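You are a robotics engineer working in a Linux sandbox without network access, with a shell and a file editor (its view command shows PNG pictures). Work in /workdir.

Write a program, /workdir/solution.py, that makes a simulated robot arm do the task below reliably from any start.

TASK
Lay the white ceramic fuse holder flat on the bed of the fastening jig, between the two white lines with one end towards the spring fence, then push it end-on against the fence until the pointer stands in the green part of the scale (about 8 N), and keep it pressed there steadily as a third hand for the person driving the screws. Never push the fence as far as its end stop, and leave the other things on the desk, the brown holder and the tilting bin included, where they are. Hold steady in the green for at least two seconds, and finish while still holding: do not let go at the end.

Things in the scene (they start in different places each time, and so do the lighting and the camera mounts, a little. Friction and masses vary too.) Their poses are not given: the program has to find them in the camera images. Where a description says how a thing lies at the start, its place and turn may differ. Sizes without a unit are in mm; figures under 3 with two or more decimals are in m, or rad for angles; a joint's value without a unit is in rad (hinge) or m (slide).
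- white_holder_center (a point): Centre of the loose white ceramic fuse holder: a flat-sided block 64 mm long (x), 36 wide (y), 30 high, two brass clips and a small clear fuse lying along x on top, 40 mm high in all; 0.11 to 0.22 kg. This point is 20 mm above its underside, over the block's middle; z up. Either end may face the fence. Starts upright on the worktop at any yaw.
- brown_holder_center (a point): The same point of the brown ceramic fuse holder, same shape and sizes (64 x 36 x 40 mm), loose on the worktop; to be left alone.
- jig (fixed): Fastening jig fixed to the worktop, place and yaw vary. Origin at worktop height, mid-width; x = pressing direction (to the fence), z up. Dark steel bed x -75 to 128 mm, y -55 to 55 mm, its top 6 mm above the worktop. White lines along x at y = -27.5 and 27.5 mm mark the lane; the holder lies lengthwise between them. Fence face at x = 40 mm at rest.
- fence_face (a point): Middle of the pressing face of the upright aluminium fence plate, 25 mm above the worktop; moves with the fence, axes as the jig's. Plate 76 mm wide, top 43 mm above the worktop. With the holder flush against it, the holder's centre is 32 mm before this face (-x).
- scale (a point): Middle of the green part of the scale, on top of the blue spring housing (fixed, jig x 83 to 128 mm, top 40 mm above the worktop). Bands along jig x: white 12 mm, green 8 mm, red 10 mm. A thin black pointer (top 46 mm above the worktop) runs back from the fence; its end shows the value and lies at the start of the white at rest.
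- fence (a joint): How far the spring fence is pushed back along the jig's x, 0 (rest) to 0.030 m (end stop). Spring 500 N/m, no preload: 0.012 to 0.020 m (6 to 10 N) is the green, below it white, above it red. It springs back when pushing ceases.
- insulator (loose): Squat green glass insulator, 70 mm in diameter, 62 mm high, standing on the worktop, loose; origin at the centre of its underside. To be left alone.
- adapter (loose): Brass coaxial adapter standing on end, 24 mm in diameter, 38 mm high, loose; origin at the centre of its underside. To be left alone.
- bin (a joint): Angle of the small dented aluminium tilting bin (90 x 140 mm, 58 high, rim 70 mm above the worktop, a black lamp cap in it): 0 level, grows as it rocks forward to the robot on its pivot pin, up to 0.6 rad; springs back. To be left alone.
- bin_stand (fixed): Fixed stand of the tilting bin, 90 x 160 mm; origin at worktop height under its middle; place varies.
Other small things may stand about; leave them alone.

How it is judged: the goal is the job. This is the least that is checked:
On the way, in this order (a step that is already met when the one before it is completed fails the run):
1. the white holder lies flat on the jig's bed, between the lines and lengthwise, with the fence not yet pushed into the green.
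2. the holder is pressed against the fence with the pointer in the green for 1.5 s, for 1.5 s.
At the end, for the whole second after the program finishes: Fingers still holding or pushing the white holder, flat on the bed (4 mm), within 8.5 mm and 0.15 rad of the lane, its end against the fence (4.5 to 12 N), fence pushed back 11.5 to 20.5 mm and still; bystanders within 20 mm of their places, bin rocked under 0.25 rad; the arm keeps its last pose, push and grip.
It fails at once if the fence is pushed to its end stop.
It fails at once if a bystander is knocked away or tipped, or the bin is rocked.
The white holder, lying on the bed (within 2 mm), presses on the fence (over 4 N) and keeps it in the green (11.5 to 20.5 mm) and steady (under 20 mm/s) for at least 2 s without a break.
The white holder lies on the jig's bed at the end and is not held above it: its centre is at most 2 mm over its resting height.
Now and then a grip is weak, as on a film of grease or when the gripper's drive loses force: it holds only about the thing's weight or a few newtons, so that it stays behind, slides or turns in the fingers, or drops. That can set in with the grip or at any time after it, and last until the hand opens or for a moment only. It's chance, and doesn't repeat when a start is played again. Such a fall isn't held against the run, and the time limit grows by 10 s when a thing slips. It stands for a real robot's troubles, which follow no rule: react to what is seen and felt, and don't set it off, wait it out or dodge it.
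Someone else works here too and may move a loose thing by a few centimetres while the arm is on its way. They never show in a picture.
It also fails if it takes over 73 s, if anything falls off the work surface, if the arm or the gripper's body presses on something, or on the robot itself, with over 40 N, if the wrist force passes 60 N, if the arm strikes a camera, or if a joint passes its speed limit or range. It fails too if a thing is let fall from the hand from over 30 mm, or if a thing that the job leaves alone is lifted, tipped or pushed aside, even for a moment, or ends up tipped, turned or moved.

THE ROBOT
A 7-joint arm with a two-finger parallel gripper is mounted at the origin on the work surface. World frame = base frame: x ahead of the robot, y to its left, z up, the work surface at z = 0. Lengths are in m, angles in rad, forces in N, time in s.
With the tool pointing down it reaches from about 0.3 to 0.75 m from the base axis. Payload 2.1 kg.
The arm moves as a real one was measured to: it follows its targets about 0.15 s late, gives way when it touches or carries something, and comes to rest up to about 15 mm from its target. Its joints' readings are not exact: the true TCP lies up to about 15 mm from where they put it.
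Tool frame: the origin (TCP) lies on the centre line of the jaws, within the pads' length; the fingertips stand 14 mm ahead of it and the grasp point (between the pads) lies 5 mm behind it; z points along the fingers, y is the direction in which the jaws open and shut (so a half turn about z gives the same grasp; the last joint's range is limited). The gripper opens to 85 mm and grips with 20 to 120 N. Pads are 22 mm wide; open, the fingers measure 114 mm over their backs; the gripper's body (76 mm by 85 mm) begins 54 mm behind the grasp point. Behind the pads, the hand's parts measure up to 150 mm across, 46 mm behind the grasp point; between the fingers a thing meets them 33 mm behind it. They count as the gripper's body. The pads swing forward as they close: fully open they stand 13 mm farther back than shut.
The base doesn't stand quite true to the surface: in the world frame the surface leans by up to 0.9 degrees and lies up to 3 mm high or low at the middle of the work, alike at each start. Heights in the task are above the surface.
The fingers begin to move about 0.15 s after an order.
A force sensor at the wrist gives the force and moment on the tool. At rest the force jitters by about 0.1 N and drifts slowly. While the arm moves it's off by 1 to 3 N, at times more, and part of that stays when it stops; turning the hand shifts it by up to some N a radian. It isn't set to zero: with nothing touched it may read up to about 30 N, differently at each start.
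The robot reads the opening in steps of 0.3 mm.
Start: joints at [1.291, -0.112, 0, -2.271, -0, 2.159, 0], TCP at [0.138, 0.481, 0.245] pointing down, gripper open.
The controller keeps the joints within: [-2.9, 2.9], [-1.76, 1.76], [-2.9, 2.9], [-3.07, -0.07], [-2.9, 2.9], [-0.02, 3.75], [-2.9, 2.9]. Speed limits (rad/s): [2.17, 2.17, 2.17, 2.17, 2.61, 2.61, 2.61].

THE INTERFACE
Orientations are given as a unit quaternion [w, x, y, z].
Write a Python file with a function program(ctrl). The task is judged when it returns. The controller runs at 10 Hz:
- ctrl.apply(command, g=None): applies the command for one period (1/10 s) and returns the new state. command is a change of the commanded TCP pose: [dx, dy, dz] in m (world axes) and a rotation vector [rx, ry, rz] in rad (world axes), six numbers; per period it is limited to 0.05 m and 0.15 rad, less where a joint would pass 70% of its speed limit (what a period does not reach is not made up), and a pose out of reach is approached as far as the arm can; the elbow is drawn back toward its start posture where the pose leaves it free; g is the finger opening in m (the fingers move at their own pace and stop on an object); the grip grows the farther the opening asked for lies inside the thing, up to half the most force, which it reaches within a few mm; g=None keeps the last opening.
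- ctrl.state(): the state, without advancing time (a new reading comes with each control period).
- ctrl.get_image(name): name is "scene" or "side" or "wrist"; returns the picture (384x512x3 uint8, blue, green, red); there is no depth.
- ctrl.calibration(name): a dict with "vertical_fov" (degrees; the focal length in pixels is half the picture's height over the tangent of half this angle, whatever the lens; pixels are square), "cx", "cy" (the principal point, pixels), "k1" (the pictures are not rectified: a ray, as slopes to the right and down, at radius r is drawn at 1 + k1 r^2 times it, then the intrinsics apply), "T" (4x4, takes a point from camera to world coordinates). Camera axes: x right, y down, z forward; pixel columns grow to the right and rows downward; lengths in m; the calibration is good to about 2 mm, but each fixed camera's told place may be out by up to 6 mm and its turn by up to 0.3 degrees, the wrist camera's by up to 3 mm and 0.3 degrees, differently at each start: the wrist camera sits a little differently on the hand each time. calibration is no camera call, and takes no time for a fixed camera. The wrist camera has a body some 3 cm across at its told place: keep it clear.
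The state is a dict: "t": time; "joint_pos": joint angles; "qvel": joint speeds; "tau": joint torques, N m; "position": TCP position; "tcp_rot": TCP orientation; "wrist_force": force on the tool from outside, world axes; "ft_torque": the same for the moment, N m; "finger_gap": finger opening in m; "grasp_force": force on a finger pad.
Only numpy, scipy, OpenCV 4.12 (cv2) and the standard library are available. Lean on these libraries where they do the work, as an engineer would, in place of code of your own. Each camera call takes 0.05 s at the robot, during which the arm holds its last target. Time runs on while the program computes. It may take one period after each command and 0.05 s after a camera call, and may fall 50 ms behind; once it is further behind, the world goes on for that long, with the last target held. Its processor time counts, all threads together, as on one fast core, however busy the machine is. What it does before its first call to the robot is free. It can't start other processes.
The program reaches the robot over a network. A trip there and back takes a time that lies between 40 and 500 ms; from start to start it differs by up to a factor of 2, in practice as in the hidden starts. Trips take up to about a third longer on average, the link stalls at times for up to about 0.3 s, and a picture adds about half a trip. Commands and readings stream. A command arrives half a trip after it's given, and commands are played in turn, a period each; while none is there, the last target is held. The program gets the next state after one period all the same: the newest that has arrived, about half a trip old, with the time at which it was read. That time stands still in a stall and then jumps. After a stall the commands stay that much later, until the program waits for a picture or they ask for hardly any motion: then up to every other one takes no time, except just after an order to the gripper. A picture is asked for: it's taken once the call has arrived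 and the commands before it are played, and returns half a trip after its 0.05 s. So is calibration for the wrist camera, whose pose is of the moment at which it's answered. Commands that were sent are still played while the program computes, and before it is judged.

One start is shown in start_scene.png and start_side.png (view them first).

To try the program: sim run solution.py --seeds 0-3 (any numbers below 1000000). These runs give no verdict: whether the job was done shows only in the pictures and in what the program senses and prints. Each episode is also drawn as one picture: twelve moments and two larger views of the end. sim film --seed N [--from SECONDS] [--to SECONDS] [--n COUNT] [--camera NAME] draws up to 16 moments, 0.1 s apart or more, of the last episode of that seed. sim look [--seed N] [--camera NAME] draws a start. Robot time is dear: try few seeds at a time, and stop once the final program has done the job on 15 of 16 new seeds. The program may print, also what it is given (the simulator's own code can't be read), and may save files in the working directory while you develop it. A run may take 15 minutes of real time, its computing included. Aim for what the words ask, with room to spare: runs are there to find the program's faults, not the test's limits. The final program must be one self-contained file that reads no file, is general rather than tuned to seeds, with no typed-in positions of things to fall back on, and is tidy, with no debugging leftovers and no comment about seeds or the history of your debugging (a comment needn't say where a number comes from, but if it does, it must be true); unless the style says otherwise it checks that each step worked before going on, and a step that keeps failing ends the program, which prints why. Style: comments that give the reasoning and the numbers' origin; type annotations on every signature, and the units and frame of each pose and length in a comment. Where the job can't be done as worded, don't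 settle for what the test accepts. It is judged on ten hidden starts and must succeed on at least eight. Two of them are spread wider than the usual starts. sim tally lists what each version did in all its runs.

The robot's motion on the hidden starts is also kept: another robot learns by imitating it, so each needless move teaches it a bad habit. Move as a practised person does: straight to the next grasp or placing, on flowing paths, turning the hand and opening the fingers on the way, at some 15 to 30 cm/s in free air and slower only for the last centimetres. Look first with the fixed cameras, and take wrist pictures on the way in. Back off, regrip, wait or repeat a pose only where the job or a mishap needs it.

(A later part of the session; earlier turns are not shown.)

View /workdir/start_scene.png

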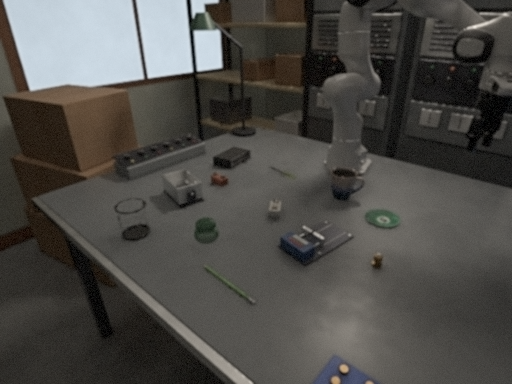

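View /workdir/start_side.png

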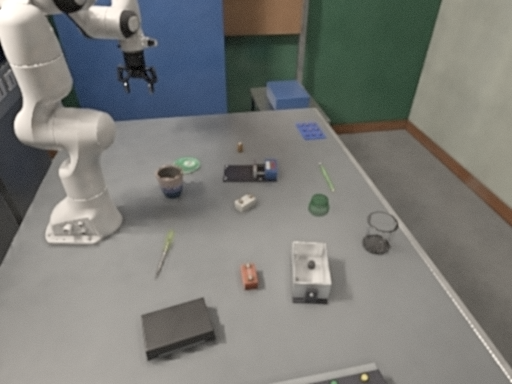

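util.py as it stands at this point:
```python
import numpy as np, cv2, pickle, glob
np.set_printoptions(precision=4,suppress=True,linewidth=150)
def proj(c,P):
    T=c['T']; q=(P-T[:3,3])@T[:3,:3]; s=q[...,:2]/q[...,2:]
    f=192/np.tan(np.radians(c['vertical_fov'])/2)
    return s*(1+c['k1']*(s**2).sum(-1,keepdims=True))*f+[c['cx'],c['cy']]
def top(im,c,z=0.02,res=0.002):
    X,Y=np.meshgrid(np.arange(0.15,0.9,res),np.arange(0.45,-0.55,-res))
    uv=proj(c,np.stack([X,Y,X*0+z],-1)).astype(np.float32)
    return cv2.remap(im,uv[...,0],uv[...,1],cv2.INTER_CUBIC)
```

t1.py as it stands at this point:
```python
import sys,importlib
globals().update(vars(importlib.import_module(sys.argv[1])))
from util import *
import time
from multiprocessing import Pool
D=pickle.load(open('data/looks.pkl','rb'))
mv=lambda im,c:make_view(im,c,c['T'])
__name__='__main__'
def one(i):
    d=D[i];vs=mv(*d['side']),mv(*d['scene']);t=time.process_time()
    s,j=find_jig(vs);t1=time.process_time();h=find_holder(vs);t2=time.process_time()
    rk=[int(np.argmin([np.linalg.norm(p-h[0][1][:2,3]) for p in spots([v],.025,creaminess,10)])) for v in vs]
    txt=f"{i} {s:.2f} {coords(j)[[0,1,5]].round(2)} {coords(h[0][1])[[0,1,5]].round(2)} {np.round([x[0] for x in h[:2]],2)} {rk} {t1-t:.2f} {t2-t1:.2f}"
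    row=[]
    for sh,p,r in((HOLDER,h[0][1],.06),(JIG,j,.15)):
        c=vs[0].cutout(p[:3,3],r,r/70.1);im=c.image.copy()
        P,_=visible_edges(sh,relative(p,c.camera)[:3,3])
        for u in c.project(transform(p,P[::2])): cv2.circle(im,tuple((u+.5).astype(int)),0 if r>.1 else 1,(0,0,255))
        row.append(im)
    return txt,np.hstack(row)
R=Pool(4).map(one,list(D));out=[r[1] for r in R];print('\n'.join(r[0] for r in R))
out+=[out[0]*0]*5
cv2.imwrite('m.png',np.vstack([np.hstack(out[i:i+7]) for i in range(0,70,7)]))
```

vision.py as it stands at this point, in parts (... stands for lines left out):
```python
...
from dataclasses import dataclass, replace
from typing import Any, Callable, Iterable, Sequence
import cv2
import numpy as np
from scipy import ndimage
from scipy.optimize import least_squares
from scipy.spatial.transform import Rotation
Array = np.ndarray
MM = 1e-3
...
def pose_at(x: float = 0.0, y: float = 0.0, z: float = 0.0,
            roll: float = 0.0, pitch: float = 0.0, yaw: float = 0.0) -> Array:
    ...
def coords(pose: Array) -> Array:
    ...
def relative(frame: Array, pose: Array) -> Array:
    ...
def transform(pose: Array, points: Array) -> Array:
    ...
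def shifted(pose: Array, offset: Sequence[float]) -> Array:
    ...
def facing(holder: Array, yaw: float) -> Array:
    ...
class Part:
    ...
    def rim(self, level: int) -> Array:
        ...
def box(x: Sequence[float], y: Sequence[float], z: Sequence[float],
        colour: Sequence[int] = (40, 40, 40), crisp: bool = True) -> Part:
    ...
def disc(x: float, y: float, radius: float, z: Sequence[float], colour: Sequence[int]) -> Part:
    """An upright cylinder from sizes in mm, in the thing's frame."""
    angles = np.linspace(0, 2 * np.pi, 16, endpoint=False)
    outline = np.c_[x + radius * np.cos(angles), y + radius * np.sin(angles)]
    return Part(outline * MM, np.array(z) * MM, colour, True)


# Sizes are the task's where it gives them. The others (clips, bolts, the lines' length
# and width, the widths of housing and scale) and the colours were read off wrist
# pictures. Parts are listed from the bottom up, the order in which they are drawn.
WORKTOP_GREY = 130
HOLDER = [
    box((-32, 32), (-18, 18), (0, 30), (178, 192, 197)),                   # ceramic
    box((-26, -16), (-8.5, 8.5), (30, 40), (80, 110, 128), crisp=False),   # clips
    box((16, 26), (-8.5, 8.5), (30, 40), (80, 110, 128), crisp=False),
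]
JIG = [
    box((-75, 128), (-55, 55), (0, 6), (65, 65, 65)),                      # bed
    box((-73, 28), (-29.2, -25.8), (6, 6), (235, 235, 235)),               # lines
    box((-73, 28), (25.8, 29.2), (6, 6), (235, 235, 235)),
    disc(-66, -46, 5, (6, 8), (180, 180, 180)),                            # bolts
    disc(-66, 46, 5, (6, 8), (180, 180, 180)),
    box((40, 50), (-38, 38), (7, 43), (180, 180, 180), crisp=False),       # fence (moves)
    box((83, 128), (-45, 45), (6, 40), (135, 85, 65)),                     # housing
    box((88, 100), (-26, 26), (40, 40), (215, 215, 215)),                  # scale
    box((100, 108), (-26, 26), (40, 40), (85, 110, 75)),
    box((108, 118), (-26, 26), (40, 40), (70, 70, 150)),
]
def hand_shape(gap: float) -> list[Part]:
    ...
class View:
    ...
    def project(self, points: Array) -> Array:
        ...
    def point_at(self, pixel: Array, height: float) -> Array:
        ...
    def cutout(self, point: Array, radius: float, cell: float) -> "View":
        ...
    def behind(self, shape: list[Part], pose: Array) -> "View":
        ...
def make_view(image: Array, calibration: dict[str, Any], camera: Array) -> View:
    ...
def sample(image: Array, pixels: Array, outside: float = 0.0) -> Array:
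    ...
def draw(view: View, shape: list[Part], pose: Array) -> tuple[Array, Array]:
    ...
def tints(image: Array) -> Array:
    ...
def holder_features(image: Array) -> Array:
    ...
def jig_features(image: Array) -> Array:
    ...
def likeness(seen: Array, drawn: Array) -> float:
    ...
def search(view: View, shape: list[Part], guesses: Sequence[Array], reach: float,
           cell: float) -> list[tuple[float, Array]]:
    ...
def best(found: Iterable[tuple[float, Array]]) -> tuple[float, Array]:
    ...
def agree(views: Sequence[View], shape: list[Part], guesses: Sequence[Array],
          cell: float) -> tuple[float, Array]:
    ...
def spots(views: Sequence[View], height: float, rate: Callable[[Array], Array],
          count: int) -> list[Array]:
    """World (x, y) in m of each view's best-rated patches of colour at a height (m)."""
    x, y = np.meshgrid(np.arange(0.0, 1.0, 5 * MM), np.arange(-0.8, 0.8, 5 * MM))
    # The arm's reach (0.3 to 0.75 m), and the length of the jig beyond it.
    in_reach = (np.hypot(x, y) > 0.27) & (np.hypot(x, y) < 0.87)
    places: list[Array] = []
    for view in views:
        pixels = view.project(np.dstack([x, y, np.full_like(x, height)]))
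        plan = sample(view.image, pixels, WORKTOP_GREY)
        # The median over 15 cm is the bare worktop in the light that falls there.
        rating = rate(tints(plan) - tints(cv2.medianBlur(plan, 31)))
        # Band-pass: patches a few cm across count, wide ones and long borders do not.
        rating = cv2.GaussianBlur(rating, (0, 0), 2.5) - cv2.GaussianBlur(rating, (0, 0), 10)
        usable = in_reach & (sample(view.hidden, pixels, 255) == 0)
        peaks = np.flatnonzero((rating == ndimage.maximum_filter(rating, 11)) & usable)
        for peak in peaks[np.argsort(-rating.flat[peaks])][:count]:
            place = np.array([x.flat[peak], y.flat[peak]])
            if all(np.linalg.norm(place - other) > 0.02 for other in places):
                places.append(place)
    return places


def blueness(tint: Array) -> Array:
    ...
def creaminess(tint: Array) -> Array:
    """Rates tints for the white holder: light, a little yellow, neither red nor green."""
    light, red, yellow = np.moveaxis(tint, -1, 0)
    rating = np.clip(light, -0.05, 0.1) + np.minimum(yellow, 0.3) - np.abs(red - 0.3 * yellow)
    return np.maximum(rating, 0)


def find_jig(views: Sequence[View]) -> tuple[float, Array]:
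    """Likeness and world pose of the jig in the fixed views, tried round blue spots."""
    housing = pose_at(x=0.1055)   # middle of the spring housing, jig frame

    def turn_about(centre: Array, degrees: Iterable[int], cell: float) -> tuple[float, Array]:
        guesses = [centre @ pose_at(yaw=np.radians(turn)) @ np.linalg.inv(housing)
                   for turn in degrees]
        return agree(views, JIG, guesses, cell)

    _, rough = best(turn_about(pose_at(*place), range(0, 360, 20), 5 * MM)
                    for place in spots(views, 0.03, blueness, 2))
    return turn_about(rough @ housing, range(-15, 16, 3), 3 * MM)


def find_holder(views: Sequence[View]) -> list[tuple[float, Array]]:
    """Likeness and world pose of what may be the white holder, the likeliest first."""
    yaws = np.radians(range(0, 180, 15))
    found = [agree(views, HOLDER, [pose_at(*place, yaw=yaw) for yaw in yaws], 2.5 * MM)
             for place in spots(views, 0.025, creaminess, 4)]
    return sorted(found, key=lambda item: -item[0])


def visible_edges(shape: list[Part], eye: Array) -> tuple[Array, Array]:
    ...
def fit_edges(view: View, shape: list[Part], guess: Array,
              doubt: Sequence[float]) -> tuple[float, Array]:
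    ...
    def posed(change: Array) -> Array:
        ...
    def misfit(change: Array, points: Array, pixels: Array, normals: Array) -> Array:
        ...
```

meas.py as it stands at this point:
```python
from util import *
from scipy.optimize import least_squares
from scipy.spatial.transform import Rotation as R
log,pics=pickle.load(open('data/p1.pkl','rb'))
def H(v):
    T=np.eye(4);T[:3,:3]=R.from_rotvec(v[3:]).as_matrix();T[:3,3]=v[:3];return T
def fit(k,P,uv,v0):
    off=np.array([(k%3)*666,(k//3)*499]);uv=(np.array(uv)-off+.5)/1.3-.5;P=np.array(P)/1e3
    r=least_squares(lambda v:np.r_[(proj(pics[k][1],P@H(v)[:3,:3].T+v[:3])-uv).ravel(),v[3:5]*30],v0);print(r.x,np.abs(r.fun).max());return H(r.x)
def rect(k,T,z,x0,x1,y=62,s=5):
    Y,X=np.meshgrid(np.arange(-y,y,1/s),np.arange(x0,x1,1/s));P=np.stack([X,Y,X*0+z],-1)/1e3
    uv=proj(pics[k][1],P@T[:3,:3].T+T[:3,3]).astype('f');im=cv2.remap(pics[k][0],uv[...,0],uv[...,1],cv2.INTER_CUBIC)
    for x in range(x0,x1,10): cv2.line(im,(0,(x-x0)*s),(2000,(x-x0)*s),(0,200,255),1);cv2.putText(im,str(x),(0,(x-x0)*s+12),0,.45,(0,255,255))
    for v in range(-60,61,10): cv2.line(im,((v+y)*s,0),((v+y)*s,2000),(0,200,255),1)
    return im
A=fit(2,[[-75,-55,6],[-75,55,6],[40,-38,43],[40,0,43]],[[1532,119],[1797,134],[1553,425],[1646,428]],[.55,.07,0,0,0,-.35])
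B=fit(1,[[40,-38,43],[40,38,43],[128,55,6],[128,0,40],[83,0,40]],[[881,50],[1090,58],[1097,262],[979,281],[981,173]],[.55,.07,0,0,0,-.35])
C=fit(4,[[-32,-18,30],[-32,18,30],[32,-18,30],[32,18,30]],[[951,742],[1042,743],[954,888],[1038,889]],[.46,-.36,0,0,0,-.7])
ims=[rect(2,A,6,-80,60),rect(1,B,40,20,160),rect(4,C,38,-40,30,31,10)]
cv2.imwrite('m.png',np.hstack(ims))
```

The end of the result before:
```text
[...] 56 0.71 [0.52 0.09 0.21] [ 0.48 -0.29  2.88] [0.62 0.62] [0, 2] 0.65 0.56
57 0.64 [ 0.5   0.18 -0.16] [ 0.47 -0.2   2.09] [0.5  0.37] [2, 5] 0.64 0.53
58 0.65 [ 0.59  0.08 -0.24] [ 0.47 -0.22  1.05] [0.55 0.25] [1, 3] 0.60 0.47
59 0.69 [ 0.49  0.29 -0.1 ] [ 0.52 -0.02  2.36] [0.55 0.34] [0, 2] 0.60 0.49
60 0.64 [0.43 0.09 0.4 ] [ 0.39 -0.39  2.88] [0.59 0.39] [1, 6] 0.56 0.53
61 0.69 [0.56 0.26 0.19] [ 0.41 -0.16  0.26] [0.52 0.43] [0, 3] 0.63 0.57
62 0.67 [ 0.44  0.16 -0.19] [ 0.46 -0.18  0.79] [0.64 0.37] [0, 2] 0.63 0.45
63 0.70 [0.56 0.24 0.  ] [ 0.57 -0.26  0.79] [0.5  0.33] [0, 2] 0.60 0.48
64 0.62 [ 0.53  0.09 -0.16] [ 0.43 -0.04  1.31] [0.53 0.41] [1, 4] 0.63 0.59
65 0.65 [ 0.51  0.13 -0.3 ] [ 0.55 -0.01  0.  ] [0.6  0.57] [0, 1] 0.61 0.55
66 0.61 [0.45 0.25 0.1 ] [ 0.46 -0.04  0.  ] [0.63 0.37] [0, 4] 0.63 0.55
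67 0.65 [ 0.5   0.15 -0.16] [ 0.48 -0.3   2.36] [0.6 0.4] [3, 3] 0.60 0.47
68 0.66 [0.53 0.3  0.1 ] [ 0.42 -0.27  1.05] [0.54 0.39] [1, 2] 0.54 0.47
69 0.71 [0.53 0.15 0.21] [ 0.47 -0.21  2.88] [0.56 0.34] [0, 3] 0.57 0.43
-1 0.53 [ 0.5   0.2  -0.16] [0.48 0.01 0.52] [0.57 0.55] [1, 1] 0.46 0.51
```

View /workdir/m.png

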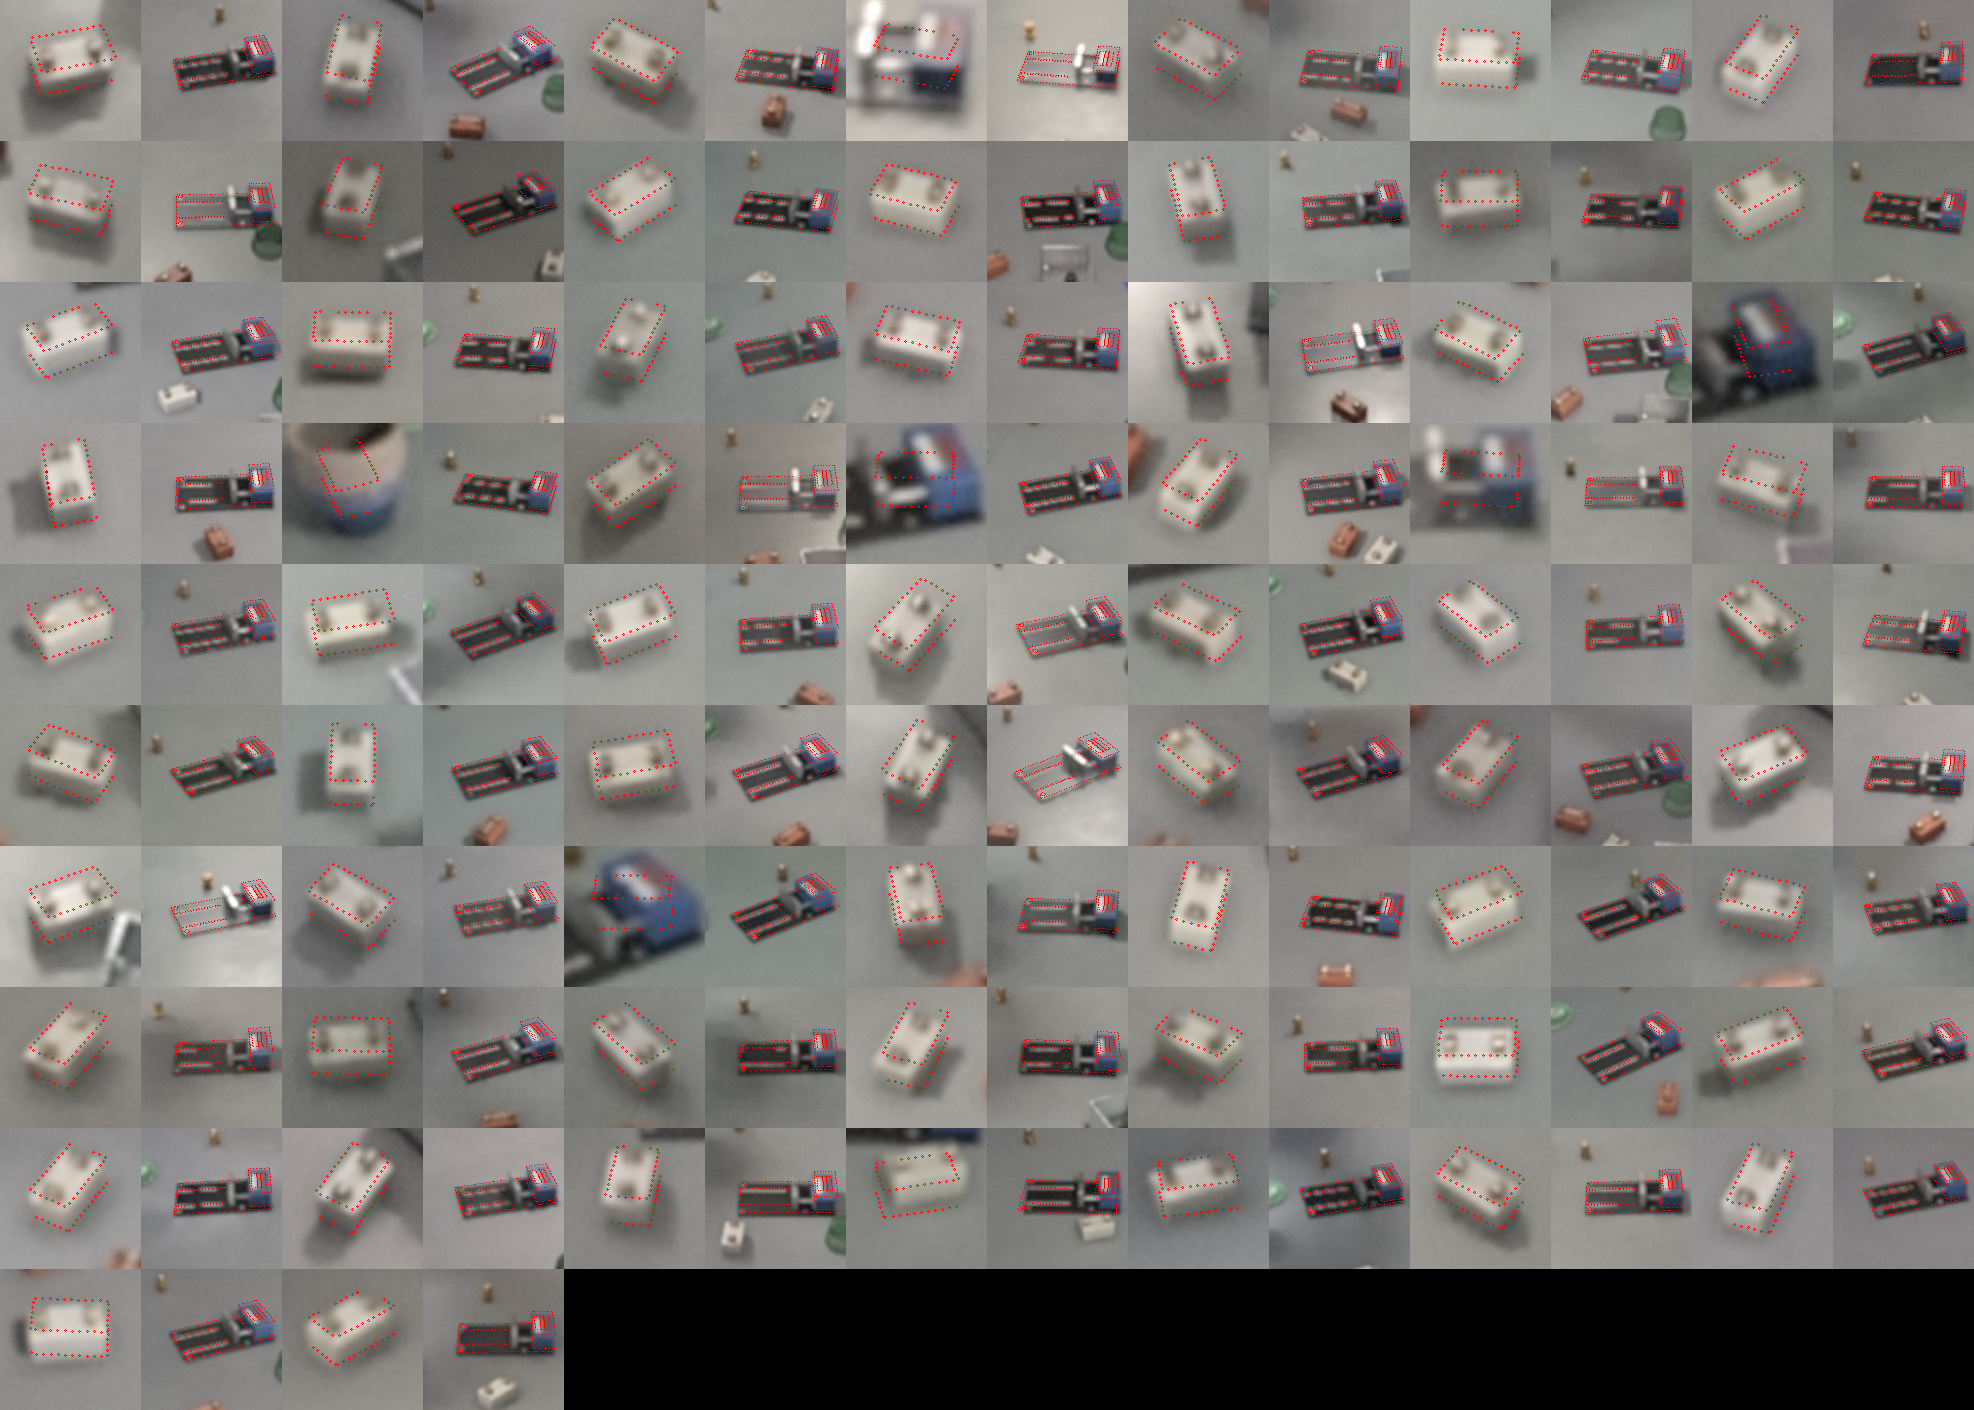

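```bash
cd /workdir; cat > t2.py <<'E'
from vision import *
from util import *
D=pickle.load(open('data/looks.pkl','rb'))
mv=lambda im,c:make_view(im,c,c['T'])
cols=[]
for i in (3,26,28,30,32,50,37,24,13):
  col=[]
  for n in('side','scene'):
    v=mv(*D[i][n]);x, y = np.meshgrid(np.arange(0.0, 1.0, 5 * MM), np.arange(-0.8, 0.8, 5 * MM))
    plan=sample(v.image,v.project(np.dstack([x,y,x*0+.025])),130)
    r=creaminess(tints(plan)-tints(cv2.medianBlur(plan,31)))
    for k,p in enumerate(spots([v],.025,creaminess,8)): cv2.putText(plan,str(k),(int(p[0]*200)+5,int((p[1]+.8)*200)),0,.4,(0,0,255))
    col+=[plan,cv2.cvtColor(np.clip(r*700,0,255).astype('u1'),8)]
  cols.append(np.vstack(col))
cv2.imwrite('m.png',np.hstack(cols))
E
python3 t2.py
```

View /workdir/m.png

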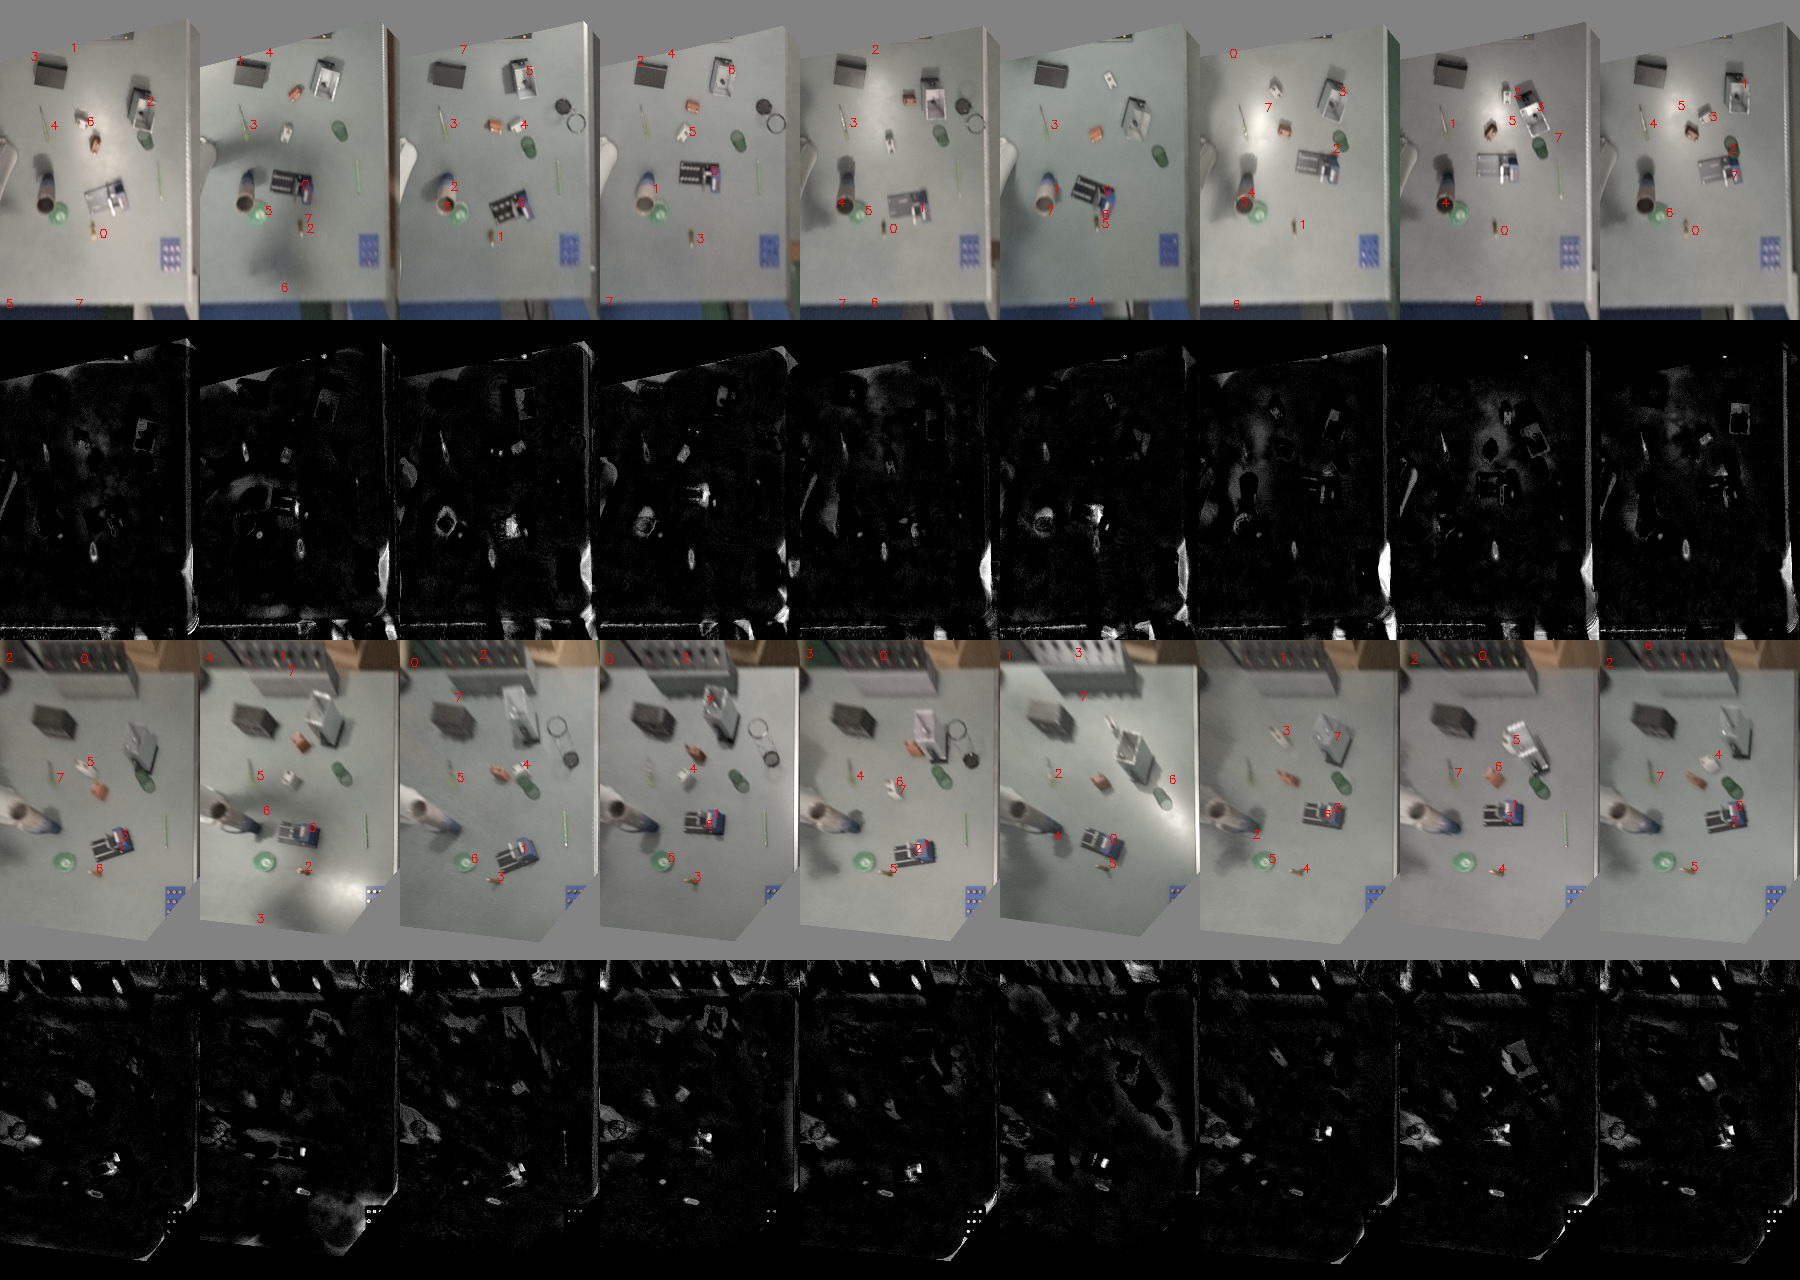

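```bash
cd /workdir; export OPENBLAS_NUM_THREADS=1; cat > t3.py <<'E'
from vision import *
from util import *
from multiprocessing import Pool
D=pickle.load(open('data/looks.pkl','rb'))
mv=lambda im,c:make_view(im,c,c['T'])
def one(i):
    vs=mv(*D[i]['side']),mv(*D[i]['scene']);j=find_jig(vs)[1];yaws=np.radians(range(0,180,15))
    rate=lambda t:np.clip(t[...,0],0,.2)+np.clip(t[...,2],0,.2)
    s,h=best(agree(vs,HOLDER,[pose_at(*p,yaw=y) for y in yaws],.0025) for p in spots([v.behind(JIG,j) for v in vs],.025,rate,16))
    o=[]
    for v in vs:
        sc,p=search(v,HOLDER,[h],.02,.0025)[0];c=v.cutout(p[:3,3],.08,.002);t=tints(c.image);t-=np.median(t,axis=(0,1));t=cv2.GaussianBlur(t,(0,0),1.5)
        q=sample(t,c.project(transform(p,np.array([[[0,0,.03],[.021,0,.036],[-.021,0,.036]]]))))[0];o+=[sc,*q[0],*q[1:].mean(0)]
    return i,j,h,s,o
R=Pool(4).map(one,list(D));pickle.dump(R,open('data/gt.pkl','wb'))
print(np.percentile([r[4] for r in R],[0,5,25,50,75,95,100],axis=0).round(2))
print([(r[0],round(r[3],2),r[2][:2,3].round(2)) for r in R if r[3]<.5])
print(tints(np.array([[p.colour for p in HOLDER]],'u1'))-tints(np.full((1,1,3),130,'u1')))
E
python3 t3.py
```

```text
[[ 0.41  0.02 -0.01  0.04 -0.27  0.07  0.13  0.34 -0.11  0.02  0.04 -0.16  0.05  0.06]
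 [ 0.48  0.18  0.03  0.06 -0.12  0.09  0.15  0.39 -0.02  0.03  0.05 -0.12  0.06  0.12]
 [ 0.58  0.23  0.06  0.09 -0.05  0.13  0.21  0.44  0.17  0.06  0.09 -0.05  0.09  0.15]
 [ 0.63  0.27  0.07  0.12 -0.01  0.15  0.23  0.52  0.24  0.09  0.13 -0.01  0.12  0.18]
 [ 0.67  0.32  0.1   0.17  0.04  0.18  0.28  0.56  0.3   0.12  0.16  0.04  0.14  0.21]
 [ 0.71  0.35  0.16  0.21  0.13  0.22  0.33  0.61  0.4   0.16  0.22  0.08  0.18  0.28]
 [ 0.74  0.36  0.22  0.22  0.19  0.27  0.4   0.69  0.43  0.23  0.29  0.16  0.22  0.29]]
[(3, np.float64(0.47), array([ 0.41, -0.18])), (24, np.float64(0.4), array([ 0.53, -0.31])), (29, np.float64(0.48), array([ 0.41, -0.33])), (32, np.float64(0.47), array([ 0.45, -0.07])), (37, np.float64(0.42), array([ 0.39, -0.33])), (44, np.float64(0.47), array([ 0.57, -0.32])), (50, np.float64(0.49), array([ 0.55, -0.39]))]
[[[ 0.3309  0.0699  0.2399]
  [-0.1873  0.389   0.9816]
  [-0.1873  0.389   0.9816]]]
```

```bash
cd /workdir; export OPENBLAS_NUM_THREADS=1; python3 - <<'E'
s=open('/workdir/vision.py').read()
s=s.replace('(178, 192, 197)','(174, 182, 186)').replace('(80, 110, 128)','(100, 115, 124)')
s=s.replace('''    rating = np.clip(light, -0.05, 0.1) + np.minimum(yellow, 0.3) - np.abs(red - 0.3 * yellow)
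    return np.maximum(rating, 0)''','''    # In the fixed cameras' pictures its yellowness is 0.05 to 0.4, its redness 0.6 of that.
    too_vivid = np.maximum(yellow - 0.4, 0) + np.maximum(np.abs(red - 0.6 * yellow) - 0.1, 0)
    return np.maximum(np.clip(light, -0.2, 0.1) + np.minimum(yellow, 0.2) - 2 * too_vivid, 0)''')
s=s.replace('''          count: int) -> list[Array]:
    """World (x, y) in m of each view's best-rated patches of colour at a height (m)."""''','''          count: int, reach: float) -> list[Array]:
    """World (x, y) in m of each view's best-rated patches of colour at a height (m).

    They lie ahead of the robot, no farther than reach (m) from its base.
    """''')
s=s.replace('''    # The arm's reach (0.3 to 0.75 m), and the length of the jig beyond it.
    in_reach = (np.hypot(x, y) > 0.27) & (np.hypot(x, y) < 0.87)''','''    in_reach = (np.hypot(x, y) > 0.28) & (np.hypot(x, y) < reach) & (x > 0.15)''')
s=s.replace("blueness, 2))","blueness, 2, REACH + 0.09))").replace("creaminess, 4)]","creaminess, 5, REACH)]").replace("MM = 1e-3\n","MM = 1e-3\nREACH = 0.78   # m from the base axis: the task's 0.75 m and a margin\n")
open('/workdir/vision.py','w').write(s)
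E
cat > t4.py <<'E'
from vision import *
from util import *
from multiprocessing import Pool
D=pickle.load(open('data/looks.pkl','rb'));G=pickle.load(open('data/gt.pkl','rb'))
mv=lambda im,c:make_view(im,c,c['T'])
def one(g):
    i,j,h,_,_=g;vs=[mv(*D[i][n]).behind(JIG,j) for n in('side','scene')];f=find_holder(vs)
    near=lambda p:np.linalg.norm(p-h[:2,3])<.03
    ok=[x for x in f if near(x[1][:2,3])]+[(0,h)];bad=[x for x in f if not near(x[1][:2,3])]
    rk=[([k for k,p in enumerate(spots([v],.025,creaminess,10,REACH)) if near(p)]+[99])[0] for v in vs]
    return i,ok[0][0],bad[0][0],*rk,(coords(ok[0][1])[5]-coords(h)[5]+1.57)%np.pi-1.57,*bad[0][1][:2,3]
R=np.array(Pool(4).map(one,G));print(R[np.argsort(R[:,1]-R[:,2])][:12].round(2));print(np.sort(R[:,3]),np.sort(R[:,3:5].min(1)),np.sort(abs(R[:,5])).round(1))
E
python3 t4.py
cat > t5.py <<'E'
from vision import *
from util import *
import time
log,pics=pickle.load(open('data/p1.pkl','rb'));out=[]
for k,(im,c,s) in enumerate(pics):
    H=np.eye(4);H[:3,:3]=Rotation.from_quat(s['tcp_rot'],scalar_first=True).as_matrix();H[:3,3]=s['position'];H=H@pose_at(roll=np.pi)
    t=time.process_time();v=make_view(im,c,c['T']).behind(hand_shape(s['finger_gap']),H)
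    if k<3: sh=JIG;sc,p=best(search(v,JIG,[pose_at(.545,.071,z,yaw=-.4+y) for y in(-.06,0,.06) for z in(-.01,0,.01)],.03,.0015))
    else: sh=HOLDER;sc,p=best(search(v,HOLDER,[pose_at(.46,-.355,yaw=-.78+y) for y in np.arange(-.4,.41,.1)],.03,.0015))
    t1=time.process_time();q,p2=fit_edges(v,sh,p,np.array([.01,.01,.01,.02,.02,.1]));print(round(sc,2),coords(p),round(q,2),coords(p2),t1-t,time.process_time()-t1)
    im=im.copy();im[...,0][v.hidden>0]=120;im=cv2.resize(im,None,fx=1.3,fy=1.3)
    for u in v.project(transform(p2,visible_edges(sh,relative(p2,v.camera)[:3,3])[0])): cv2.circle(im,tuple(((u+.5)*1.3).astype(int)),1,(0,0,255))
    out.append(im)
cv2.imwrite('m.png',np.vstack([np.hstack(out[:3]),np.hstack(out[3:])]))
E
python3 t5.py
```

View /workdir/m.png

```text
[[37.    0.55  0.35  1.    0.    0.    0.66 -0.32]
 [24.    0.52  0.31  1.   99.    0.    0.65 -0.25]
 [ 3.    0.58  0.35  3.    0.    0.    0.7  -0.28]
 [51.    0.66  0.41  0.    0.    0.    0.73 -0.25]
 [45.    0.62  0.36  0.    0.    0.    0.6  -0.41]
 [69.    0.68  0.42  0.    0.    0.    0.7  -0.23]
 [57.    0.61  0.34  0.    1.    0.    0.65 -0.27]
 [47.    0.63  0.36  0.    0.    0.    0.66 -0.23]
 [32.    0.61  0.33  3.    0.    0.    0.65 -0.31]
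 [20.    0.72  0.44  0.    4.    0.    0.64 -0.3 ]
 [50.    0.61  0.33  2.    9.    0.    0.66 -0.2 ]
 [14.    0.66  0.38  0.    0.    0.    0.63 -0.25]]
[0. 0. 0. 0. 0. 0. 0. 0. 0. 0. 0. 0. 0. 0. 0. 0. 0. 0. 0. 0. 0. 0. 0. 0. 0. 0. 0. 0. 0. 0. 0. 0. 0. 0. 0. 0. 0. 0. 0. 0. 0. 0. 0. 0. 0. 0. 0. 0. 0.
 1. 1. 1. 1. 1. 1. 1. 1. 1. 1. 1. 1. 1. 2. 3. 3.] [0. 0. 0. 0. 0. 0. 0. 0. 0. 0. 0. 0. 0. 0. 0. 0. 0. 0. 0. 0. 0. 0. 0. 0. 0. 0. 0. 0. 0. 0. 0. 0. 0. 0. 0. 0. 0. 0. 0. 0. 0. 0. 0. 0. 0. 0. 0. 0. 0.
 0. 0. 0. 0. 0. 0. 0. 0. 0. 0. 0. 0. 1. 1. 1. 2.] [0.  0.  0.  0.  0.  0.  0.  0.  0.  0.  0.  0.  0.  0.  0.  0.  0.  0.  0.  0.  0.  0.  0.  0.  0.  0.  0.  0.  0.  0.  0.  0.  0.  0.  0.  0.  0.
 0.  0.  0.  0.  0.  0.  0.  0.  0.  0.  0.  0.  0.  0.  0.  0.  0.  0.  0.  0.  0.  0.  0.  0.  0.3 0.3 0.3 0.3]
0.79 [ 0.5648  0.0704  0.      0.      0.     -0.4   ] 0.92 [ 0.5631  0.0706  0.006  -0.0117 -0.0253 -0.3972] 0.09879209 0.023424219999999996
0.66 [ 0.5627  0.071   0.      0.      0.     -0.4   ] 0.76 [ 0.5625  0.0705  0.0044 -0.0119 -0.0125 -0.3925] 0.07670702899999998 0.021246229999999977
0.41 [ 0.5665  0.0697  0.      0.      0.     -0.4   ] 0.83 [ 0.5622  0.0716  0.0063 -0.0203 -0.0153 -0.3944] 0.08106296000000002 0.020952319999999913
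0.76 [ 0.4766 -0.3626  0.      0.      0.     -0.78  ] 0.9 [ 0.4738 -0.3603 -0.0016  0.0008  0.1749 -0.7148] 0.04835654 0.012866110000000042
0.7 [ 0.4772 -0.3606  0.      0.      0.     -0.68  ] 0.94 [ 0.4735 -0.3605  0.0003  0.0007  0.0309 -0.7207] 0.041204130000000005 0.014365450000000002
0.71 [ 0.4772 -0.3602  0.      0.      0.     -0.68  ] 0.97 [ 0.4738 -0.3608  0.0004  0.0001 -0.0344 -0.7153] 0.04186234999999994 0.011819500000000094
```

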